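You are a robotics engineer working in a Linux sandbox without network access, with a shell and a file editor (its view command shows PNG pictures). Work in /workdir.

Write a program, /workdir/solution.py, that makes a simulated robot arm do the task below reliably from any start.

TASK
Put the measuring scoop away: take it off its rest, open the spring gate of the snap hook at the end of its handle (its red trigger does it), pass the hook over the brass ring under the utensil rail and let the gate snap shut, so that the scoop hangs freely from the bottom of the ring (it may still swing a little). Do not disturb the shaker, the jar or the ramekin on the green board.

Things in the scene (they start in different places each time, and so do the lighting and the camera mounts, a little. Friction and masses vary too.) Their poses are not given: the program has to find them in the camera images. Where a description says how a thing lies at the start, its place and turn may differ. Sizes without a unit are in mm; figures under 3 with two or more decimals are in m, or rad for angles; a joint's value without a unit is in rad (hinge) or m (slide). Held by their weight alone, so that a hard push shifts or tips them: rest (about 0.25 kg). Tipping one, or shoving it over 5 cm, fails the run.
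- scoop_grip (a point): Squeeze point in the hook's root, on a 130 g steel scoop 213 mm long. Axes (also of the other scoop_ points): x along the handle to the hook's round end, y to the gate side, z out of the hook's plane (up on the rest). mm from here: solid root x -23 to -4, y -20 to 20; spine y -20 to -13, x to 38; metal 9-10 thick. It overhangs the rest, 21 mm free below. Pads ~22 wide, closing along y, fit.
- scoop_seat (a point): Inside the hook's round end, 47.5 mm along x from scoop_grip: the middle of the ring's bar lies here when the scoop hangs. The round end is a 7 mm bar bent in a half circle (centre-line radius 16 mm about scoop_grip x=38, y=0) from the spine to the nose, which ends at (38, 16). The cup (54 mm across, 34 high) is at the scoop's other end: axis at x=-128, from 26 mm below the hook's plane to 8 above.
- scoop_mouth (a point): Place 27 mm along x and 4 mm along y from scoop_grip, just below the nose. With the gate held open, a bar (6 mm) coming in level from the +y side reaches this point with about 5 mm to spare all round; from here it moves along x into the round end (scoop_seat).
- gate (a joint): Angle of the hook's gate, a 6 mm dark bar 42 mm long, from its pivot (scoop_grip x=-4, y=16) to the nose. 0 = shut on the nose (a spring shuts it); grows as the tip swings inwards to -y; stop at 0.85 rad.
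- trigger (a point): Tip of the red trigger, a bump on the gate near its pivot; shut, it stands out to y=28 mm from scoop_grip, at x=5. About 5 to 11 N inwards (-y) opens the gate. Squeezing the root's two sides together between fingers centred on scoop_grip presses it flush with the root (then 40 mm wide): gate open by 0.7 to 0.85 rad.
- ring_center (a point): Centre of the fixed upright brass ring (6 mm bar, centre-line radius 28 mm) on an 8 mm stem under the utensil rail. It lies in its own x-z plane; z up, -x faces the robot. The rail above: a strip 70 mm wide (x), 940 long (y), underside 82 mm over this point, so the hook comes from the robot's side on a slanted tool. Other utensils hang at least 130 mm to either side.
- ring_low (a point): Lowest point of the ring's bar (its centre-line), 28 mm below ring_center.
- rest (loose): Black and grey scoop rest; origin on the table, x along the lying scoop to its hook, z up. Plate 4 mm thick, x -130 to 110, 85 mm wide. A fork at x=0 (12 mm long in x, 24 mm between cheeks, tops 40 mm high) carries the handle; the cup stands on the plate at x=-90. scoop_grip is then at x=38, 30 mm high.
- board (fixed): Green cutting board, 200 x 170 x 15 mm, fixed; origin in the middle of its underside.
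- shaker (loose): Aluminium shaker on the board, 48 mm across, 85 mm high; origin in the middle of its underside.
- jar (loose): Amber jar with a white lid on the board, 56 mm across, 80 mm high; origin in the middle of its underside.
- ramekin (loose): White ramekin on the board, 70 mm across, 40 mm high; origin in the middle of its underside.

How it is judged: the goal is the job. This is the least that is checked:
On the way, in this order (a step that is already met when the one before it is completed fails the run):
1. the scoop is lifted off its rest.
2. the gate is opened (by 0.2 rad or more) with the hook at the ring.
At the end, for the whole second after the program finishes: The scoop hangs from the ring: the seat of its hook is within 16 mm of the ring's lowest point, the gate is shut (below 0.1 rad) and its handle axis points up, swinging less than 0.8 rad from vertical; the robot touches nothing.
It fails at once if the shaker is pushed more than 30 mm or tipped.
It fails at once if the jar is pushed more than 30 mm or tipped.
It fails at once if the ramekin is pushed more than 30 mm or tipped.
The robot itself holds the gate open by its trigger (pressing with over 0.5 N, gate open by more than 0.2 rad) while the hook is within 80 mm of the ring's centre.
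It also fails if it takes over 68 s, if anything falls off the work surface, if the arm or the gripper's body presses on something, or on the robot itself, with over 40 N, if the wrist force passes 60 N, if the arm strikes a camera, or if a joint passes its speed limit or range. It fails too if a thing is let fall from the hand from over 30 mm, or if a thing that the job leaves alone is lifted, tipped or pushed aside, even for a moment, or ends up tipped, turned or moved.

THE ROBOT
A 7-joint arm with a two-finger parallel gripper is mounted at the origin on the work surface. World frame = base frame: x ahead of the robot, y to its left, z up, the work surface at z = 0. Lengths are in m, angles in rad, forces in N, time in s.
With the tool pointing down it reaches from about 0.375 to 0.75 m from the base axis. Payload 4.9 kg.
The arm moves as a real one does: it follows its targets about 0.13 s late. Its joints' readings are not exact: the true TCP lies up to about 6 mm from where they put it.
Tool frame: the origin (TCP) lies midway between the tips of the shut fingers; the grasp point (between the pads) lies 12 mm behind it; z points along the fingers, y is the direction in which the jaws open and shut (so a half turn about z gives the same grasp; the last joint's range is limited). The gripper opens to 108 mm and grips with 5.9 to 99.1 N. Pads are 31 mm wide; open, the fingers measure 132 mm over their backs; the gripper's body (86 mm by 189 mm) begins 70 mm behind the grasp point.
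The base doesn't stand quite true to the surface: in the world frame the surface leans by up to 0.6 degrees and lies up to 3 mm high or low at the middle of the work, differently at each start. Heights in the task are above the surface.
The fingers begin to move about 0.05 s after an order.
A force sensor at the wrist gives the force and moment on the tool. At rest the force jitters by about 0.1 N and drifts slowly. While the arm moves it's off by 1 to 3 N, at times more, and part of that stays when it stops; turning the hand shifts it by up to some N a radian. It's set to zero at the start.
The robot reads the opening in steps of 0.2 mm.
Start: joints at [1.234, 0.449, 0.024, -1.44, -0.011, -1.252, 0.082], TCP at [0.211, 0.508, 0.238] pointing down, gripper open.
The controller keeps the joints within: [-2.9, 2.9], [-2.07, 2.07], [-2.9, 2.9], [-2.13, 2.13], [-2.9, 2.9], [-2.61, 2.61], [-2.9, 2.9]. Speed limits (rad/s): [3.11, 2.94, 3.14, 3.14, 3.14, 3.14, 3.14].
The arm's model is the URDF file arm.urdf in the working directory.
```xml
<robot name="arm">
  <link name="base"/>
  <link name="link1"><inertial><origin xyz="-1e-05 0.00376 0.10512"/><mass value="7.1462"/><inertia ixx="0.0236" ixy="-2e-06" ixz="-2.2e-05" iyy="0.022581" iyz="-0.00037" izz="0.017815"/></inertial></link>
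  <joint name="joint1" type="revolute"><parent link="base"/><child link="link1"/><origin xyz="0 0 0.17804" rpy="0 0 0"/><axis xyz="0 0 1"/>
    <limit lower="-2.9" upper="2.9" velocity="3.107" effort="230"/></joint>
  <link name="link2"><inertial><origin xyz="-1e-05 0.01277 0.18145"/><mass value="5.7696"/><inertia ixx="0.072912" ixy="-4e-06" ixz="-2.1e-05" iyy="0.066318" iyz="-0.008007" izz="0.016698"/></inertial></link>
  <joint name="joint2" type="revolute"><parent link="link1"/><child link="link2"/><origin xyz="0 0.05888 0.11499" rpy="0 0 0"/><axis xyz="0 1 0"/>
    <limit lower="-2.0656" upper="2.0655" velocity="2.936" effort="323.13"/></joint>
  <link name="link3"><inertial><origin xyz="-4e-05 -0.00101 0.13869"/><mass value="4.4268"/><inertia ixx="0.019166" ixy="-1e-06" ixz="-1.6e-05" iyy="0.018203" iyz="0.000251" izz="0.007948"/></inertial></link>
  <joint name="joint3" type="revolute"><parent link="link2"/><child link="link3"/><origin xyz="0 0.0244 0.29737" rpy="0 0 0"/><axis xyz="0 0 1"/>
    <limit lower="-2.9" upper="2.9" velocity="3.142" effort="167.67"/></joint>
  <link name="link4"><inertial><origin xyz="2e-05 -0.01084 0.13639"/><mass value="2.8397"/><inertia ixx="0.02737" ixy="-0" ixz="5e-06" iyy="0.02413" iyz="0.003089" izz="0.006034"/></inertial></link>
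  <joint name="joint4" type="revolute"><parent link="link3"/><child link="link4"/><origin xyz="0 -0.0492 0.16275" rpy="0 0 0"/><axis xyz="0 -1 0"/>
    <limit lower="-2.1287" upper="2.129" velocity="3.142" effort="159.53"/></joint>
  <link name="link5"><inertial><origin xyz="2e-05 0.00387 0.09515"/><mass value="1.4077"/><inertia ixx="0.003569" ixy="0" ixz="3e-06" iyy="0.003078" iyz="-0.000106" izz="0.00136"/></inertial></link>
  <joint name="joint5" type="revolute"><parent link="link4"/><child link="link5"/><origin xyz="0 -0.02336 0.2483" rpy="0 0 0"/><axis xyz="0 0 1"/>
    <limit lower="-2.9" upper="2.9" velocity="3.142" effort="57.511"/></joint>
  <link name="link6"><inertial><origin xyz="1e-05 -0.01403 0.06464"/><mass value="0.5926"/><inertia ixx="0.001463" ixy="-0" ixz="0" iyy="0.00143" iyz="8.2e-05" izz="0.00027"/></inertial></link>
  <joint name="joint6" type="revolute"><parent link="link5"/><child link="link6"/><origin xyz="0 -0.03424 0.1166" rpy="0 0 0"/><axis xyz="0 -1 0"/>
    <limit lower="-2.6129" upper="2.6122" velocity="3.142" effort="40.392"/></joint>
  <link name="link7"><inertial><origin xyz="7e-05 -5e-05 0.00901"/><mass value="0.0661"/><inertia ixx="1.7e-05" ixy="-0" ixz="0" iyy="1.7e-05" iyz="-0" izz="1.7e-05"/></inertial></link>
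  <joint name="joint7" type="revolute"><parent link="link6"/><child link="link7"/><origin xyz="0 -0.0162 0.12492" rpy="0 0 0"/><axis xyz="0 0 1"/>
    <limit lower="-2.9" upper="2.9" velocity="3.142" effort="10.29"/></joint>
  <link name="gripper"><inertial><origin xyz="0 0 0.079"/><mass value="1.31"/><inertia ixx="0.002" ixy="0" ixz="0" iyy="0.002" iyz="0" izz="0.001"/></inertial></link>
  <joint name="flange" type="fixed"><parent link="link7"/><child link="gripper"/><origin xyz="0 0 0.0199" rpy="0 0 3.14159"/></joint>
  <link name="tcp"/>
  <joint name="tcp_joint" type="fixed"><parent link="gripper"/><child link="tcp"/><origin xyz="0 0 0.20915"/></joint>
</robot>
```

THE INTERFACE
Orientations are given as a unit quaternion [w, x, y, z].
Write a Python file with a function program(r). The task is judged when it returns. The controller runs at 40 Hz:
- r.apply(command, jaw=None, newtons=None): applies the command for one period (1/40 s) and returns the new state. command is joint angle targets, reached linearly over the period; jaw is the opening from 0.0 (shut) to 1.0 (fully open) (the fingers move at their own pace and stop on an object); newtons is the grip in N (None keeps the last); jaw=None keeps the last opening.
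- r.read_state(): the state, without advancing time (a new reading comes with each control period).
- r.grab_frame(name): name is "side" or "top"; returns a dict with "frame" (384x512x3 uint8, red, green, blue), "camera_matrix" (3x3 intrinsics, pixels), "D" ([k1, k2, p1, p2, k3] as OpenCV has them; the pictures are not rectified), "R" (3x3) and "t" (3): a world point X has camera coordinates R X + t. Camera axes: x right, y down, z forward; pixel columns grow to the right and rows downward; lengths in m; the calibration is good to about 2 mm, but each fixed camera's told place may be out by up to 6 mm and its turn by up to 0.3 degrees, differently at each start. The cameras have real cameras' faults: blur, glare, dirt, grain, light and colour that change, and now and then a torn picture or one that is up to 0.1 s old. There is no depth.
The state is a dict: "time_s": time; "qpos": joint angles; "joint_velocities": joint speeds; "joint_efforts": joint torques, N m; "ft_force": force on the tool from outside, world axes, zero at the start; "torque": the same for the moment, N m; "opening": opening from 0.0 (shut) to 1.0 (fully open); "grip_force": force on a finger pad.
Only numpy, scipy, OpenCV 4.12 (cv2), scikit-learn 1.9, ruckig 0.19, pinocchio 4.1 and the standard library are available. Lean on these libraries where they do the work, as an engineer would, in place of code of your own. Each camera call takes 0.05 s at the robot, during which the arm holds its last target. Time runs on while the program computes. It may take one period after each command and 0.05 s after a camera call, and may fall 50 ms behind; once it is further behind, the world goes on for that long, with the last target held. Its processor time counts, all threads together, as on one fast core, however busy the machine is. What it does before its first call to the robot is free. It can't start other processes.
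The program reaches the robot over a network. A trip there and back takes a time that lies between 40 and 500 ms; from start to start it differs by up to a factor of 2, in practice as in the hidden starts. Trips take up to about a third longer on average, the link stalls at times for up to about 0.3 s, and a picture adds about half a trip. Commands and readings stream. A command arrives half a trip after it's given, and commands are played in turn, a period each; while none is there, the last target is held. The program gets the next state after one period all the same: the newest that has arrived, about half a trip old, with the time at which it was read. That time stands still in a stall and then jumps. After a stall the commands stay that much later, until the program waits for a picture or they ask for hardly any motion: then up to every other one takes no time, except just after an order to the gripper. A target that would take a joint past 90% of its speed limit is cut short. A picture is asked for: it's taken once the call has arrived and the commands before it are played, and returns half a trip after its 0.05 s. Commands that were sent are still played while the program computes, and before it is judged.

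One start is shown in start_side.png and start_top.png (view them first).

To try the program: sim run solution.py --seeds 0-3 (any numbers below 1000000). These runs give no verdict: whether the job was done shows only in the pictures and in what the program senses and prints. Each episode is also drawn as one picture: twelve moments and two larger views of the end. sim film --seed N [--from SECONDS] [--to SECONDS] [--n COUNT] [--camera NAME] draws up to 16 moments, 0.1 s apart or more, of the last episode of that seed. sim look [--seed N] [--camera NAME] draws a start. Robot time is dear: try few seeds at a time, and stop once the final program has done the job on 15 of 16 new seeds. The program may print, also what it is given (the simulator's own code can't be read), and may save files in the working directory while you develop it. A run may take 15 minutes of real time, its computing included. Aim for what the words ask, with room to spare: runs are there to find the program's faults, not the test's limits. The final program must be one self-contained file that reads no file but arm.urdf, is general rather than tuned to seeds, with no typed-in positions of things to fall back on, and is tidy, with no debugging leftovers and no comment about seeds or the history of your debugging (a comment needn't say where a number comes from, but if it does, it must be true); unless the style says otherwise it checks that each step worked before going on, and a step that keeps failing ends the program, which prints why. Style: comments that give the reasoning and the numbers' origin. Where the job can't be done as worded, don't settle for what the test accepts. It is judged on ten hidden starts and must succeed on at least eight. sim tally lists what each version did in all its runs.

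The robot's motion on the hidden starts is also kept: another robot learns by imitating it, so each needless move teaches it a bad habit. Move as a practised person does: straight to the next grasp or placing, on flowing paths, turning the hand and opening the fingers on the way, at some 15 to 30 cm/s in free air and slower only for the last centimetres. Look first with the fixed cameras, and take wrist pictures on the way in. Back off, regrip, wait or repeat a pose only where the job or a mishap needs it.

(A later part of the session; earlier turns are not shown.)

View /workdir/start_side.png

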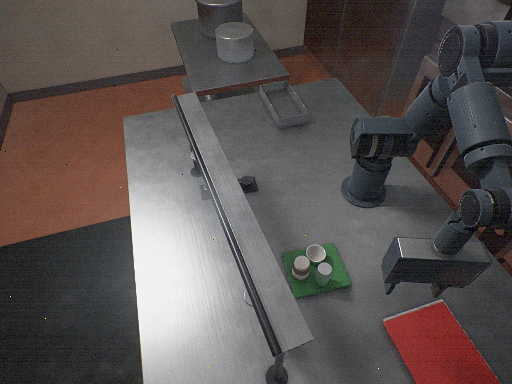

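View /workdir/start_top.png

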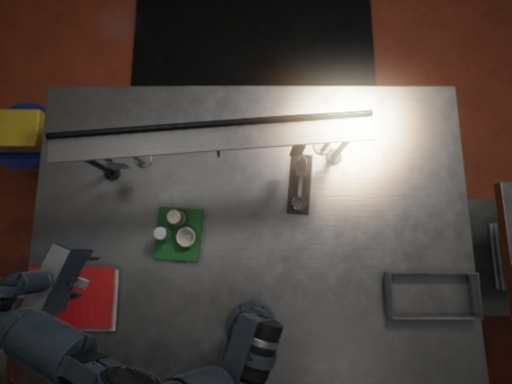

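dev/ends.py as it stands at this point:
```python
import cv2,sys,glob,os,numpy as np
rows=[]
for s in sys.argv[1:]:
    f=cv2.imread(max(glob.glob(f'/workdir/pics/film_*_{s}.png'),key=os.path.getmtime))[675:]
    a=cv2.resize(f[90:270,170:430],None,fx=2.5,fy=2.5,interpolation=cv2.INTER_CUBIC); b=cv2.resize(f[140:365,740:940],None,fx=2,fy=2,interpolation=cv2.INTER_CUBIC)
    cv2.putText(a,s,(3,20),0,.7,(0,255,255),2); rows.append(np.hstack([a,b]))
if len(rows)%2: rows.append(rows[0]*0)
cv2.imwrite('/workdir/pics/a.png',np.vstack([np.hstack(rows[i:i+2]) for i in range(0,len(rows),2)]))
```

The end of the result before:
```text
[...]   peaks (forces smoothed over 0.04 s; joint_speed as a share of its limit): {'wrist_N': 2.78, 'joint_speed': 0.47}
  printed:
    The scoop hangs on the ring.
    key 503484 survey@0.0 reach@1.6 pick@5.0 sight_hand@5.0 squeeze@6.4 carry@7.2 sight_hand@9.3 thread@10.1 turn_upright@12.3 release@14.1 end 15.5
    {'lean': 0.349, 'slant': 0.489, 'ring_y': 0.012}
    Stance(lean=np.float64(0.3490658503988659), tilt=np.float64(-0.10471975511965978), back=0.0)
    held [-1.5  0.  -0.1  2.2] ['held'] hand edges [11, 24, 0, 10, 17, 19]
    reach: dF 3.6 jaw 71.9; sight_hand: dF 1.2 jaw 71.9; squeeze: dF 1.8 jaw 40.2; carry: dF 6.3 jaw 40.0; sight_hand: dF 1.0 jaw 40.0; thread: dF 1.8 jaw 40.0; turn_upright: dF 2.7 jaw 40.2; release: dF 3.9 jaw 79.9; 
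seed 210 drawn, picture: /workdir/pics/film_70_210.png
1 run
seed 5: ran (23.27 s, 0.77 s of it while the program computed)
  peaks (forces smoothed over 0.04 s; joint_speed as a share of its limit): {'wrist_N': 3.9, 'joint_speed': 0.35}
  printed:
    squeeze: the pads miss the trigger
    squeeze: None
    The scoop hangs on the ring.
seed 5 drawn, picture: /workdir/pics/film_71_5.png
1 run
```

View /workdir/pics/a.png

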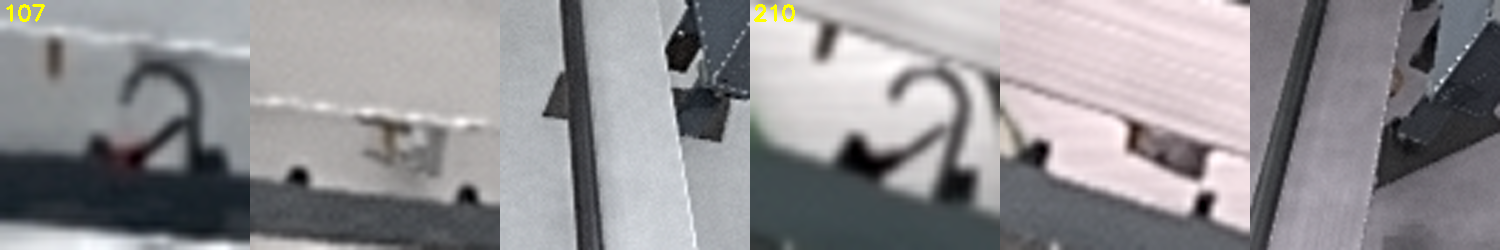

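```bash
cd /workdir && md5sum solution.py; sim run solution.py --seeds 108-111 | grep -v -e drawn -e printed; python dev/ends.py 108 109 110 111
```

View /workdir/pics/a.png

```text
12f57b37096cf44c8d6de001a381f8a4  solution.py
seed 108: ran (16.47 s, 0.78 s of it while the program computed)
  peaks (forces smoothed over 0.04 s; joint_speed as a share of its limit): {'wrist_N': 4.19, 'joint_speed': 0.27}
    The scoop hangs on the ring.
seed 109: ran (17.42 s, 0.75 s of it while the program computed)
  peaks (forces smoothed over 0.04 s; joint_speed as a share of its limit): {'wrist_N': 3.7, 'joint_speed': 0.29}
    The scoop hangs on the ring.
seed 110: ran (16.87 s, 0.66 s of it while the program computed)
  peaks (forces smoothed over 0.04 s; joint_speed as a share of its limit): {'wrist_N': 3.71, 'joint_speed': 0.22}
    The scoop hangs on the ring.
seed 111: ran (17.88 s, 0.8 s of it while the program computed)
  peaks (forces smoothed over 0.04 s; joint_speed as a share of its limit): {'wrist_N': 3.18, 'joint_speed': 0.47}
    The scoop hangs on the ring.
4 run
```

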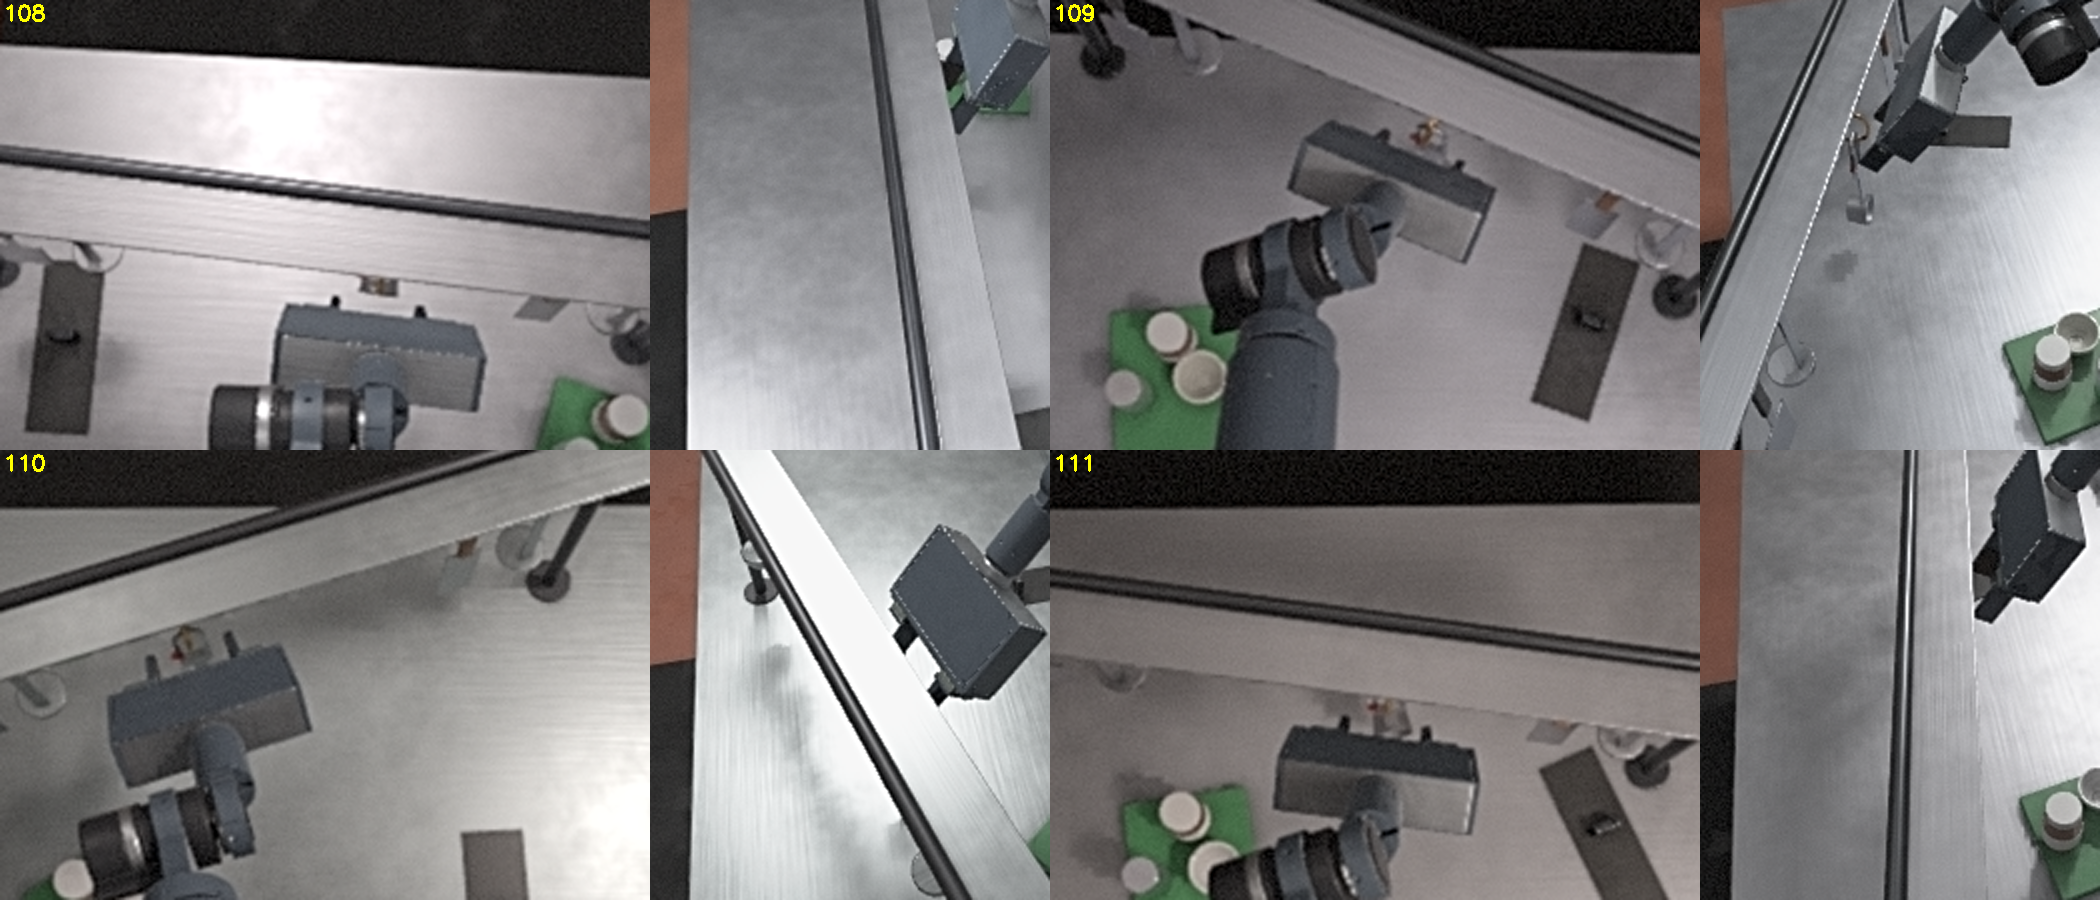

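```bash
cd /workdir && sim run solution.py --seeds 112-117 | grep -v -e drawn -e printed; python dev/ends.py 112 113 114 115 116 117
```

View /workdir/pics/a.png

```text
seed 112: ran (15.26 s, 0.72 s of it while the program computed)
  peaks (forces smoothed over 0.04 s; joint_speed as a share of its limit): {'wrist_N': 5.38, 'joint_speed': 0.18}
    The scoop hangs on the ring.
seed 113: ran (16.4 s, 0.74 s of it while the program computed)
  peaks (forces smoothed over 0.04 s; joint_speed as a share of its limit): {'wrist_N': 4.08, 'joint_speed': 0.18}
    The scoop hangs on the ring.
seed 114: ran (15.42 s, 0.72 s of it while the program computed)
  peaks (forces smoothed over 0.04 s; joint_speed as a share of its limit): {'wrist_N': 3.77, 'joint_speed': 0.34}
    The scoop hangs on the ring.
seed 115: ran (16.86 s, 0.71 s of it while the program computed)
  peaks (forces smoothed over 0.04 s; joint_speed as a share of its limit): {'wrist_N': 4.95, 'joint_speed': 0.18}
    The scoop hangs on the ring.
seed 116: ran (15.11 s, 0.68 s of it while the program computed)
  peaks (forces smoothed over 0.04 s; joint_speed as a share of its limit): {'wrist_N': 3.16, 'joint_speed': 0.2}
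    The scoop hangs on the ring.
seed 117: ran (16.74 s, 0.68 s of it while the program computed)
  peaks (forces smoothed over 0.04 s; joint_speed as a share of its limit): {'wrist_N': 4.78, 'joint_speed': 0.3}
    The scoop hangs on the ring.
6 run
```

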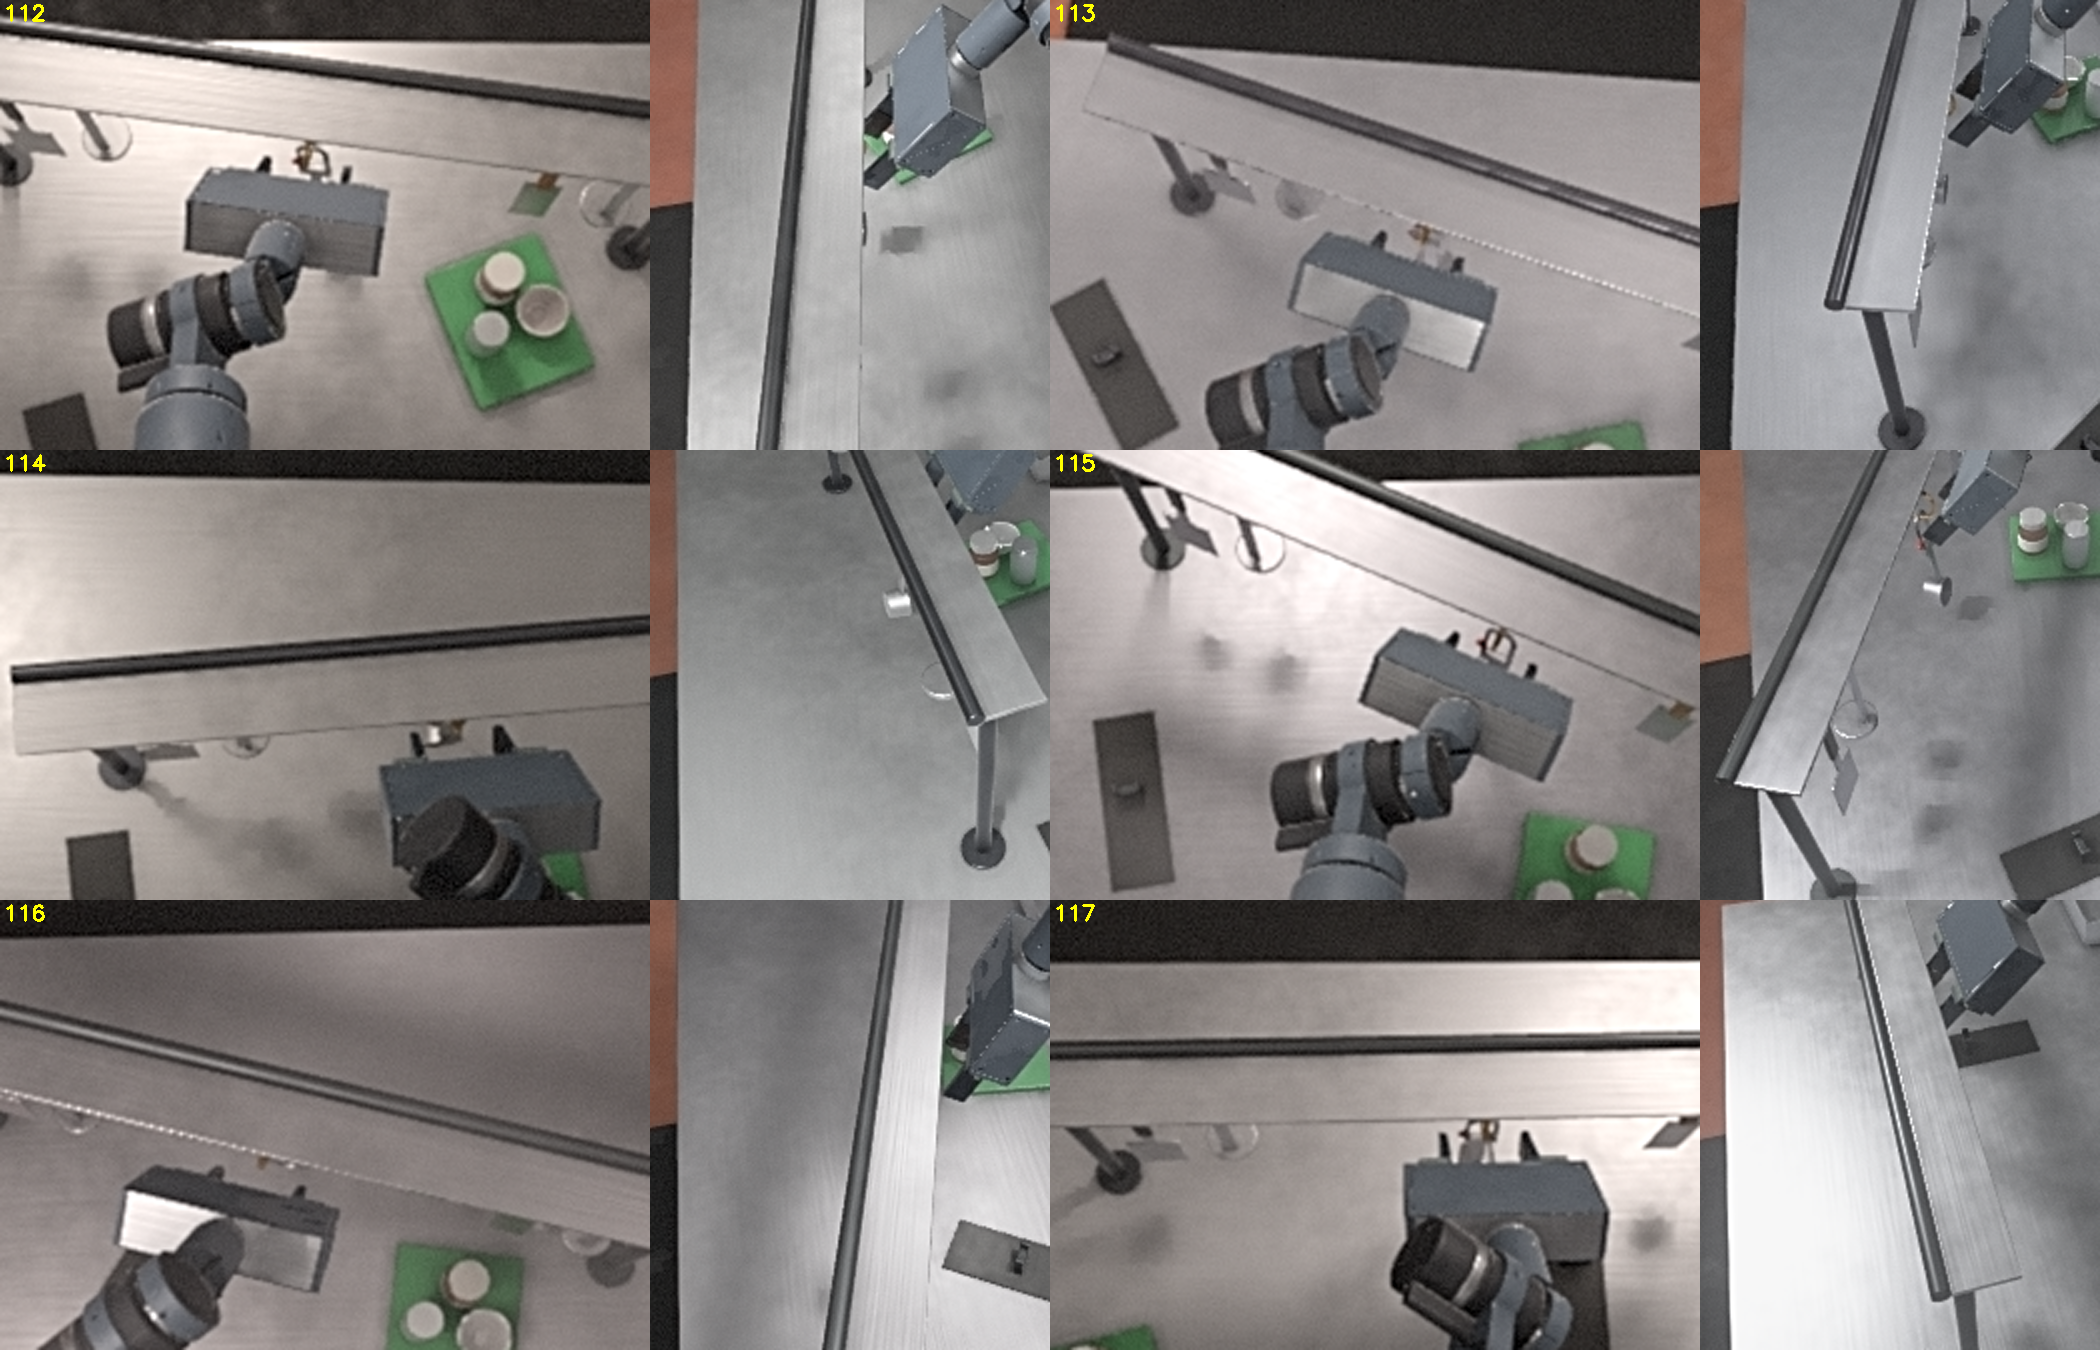

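```bash
cd /workdir && sim film --seed 116 --from 13.5 --to 15.1 --n 16 --camera top; python - <<'F'
import cv2,glob,os,numpy as np
f=cv2.imread(max(glob.glob('pics/part_*_116.png'),key=os.path.getmtime))
t=[cv2.resize(f[225*i+82:225*i+122,300*j+115:300*j+165],None,fx=6,fy=6,interpolation=cv2.INTER_CUBIC) for i in range(4) for j in range(4)]
cv2.imwrite('pics/b.png',np.vstack([np.hstack(t[i:i+4]) for i in range(0,16,4)]))
F
sim run solution.py --seeds 118-123 | grep -v -e drawn -e printed; python dev/ends.py 118 119 120 121 122 123
```

View /workdir/pics/b.png

View /workdir/pics/a.png

```text
picture: /workdir/pics/part_7_116.png
seed 118: ran (15.48 s, 0.66 s of it while the program computed)
  peaks (forces smoothed over 0.04 s; joint_speed as a share of its limit): {'wrist_N': 3.78, 'joint_speed': 0.26}
    The scoop hangs on the ring.
seed 119: ran (15.98 s, 0.73 s of it while the program computed)
  peaks (forces smoothed over 0.04 s; joint_speed as a share of its limit): {'wrist_N': 3.96, 'joint_speed': 0.27}
    The scoop hangs on the ring.
seed 120: ran (17.52 s, 0.7 s of it while the program computed)
  peaks (forces smoothed over 0.04 s; joint_speed as a share of its limit): {'wrist_N': 3.45, 'joint_speed': 0.3}
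    The scoop hangs on the ring.
seed 121: ran (3.26 s, 1.06 s of it while the program computed)
  peaks (forces smoothed over 0.04 s; joint_speed as a share of its limit): {'wrist_N': 0.04, 'joint_speed': 0.0}
    Stopped: the hand cannot get at the scoop: it lies too close to the rail
seed 122: ran (15.0 s, 0.72 s of it while the program computed)
  peaks (forces smoothed over 0.04 s; joint_speed as a share of its limit): {'wrist_N': 4.52, 'joint_speed': 0.33}
    The scoop hangs on the ring.
seed 123: ran (15.94 s, 0.62 s of it while the program computed)
  peaks (forces smoothed over 0.04 s; joint_speed as a share of its limit): {'wrist_N': 3.62, 'joint_speed': 0.18}
    The scoop hangs on the ring.
6 run
Traceback (most recent call last):
  File "/workdir/dev/ends.py", line 4, in <module>
    f=cv2.imread(max(glob.glob(f'/workdir/pics/film_*_{s}.png'),key=os.path.getmtime))[675:]
                 ~~~^^^^^^^^^^^^^^^^^^^^^^^^^^^^^^^^^^^^^^^^^^^^^^^^^^^^^^^^^^^^^^^^^
ValueError: max() iterable argument is empty
```

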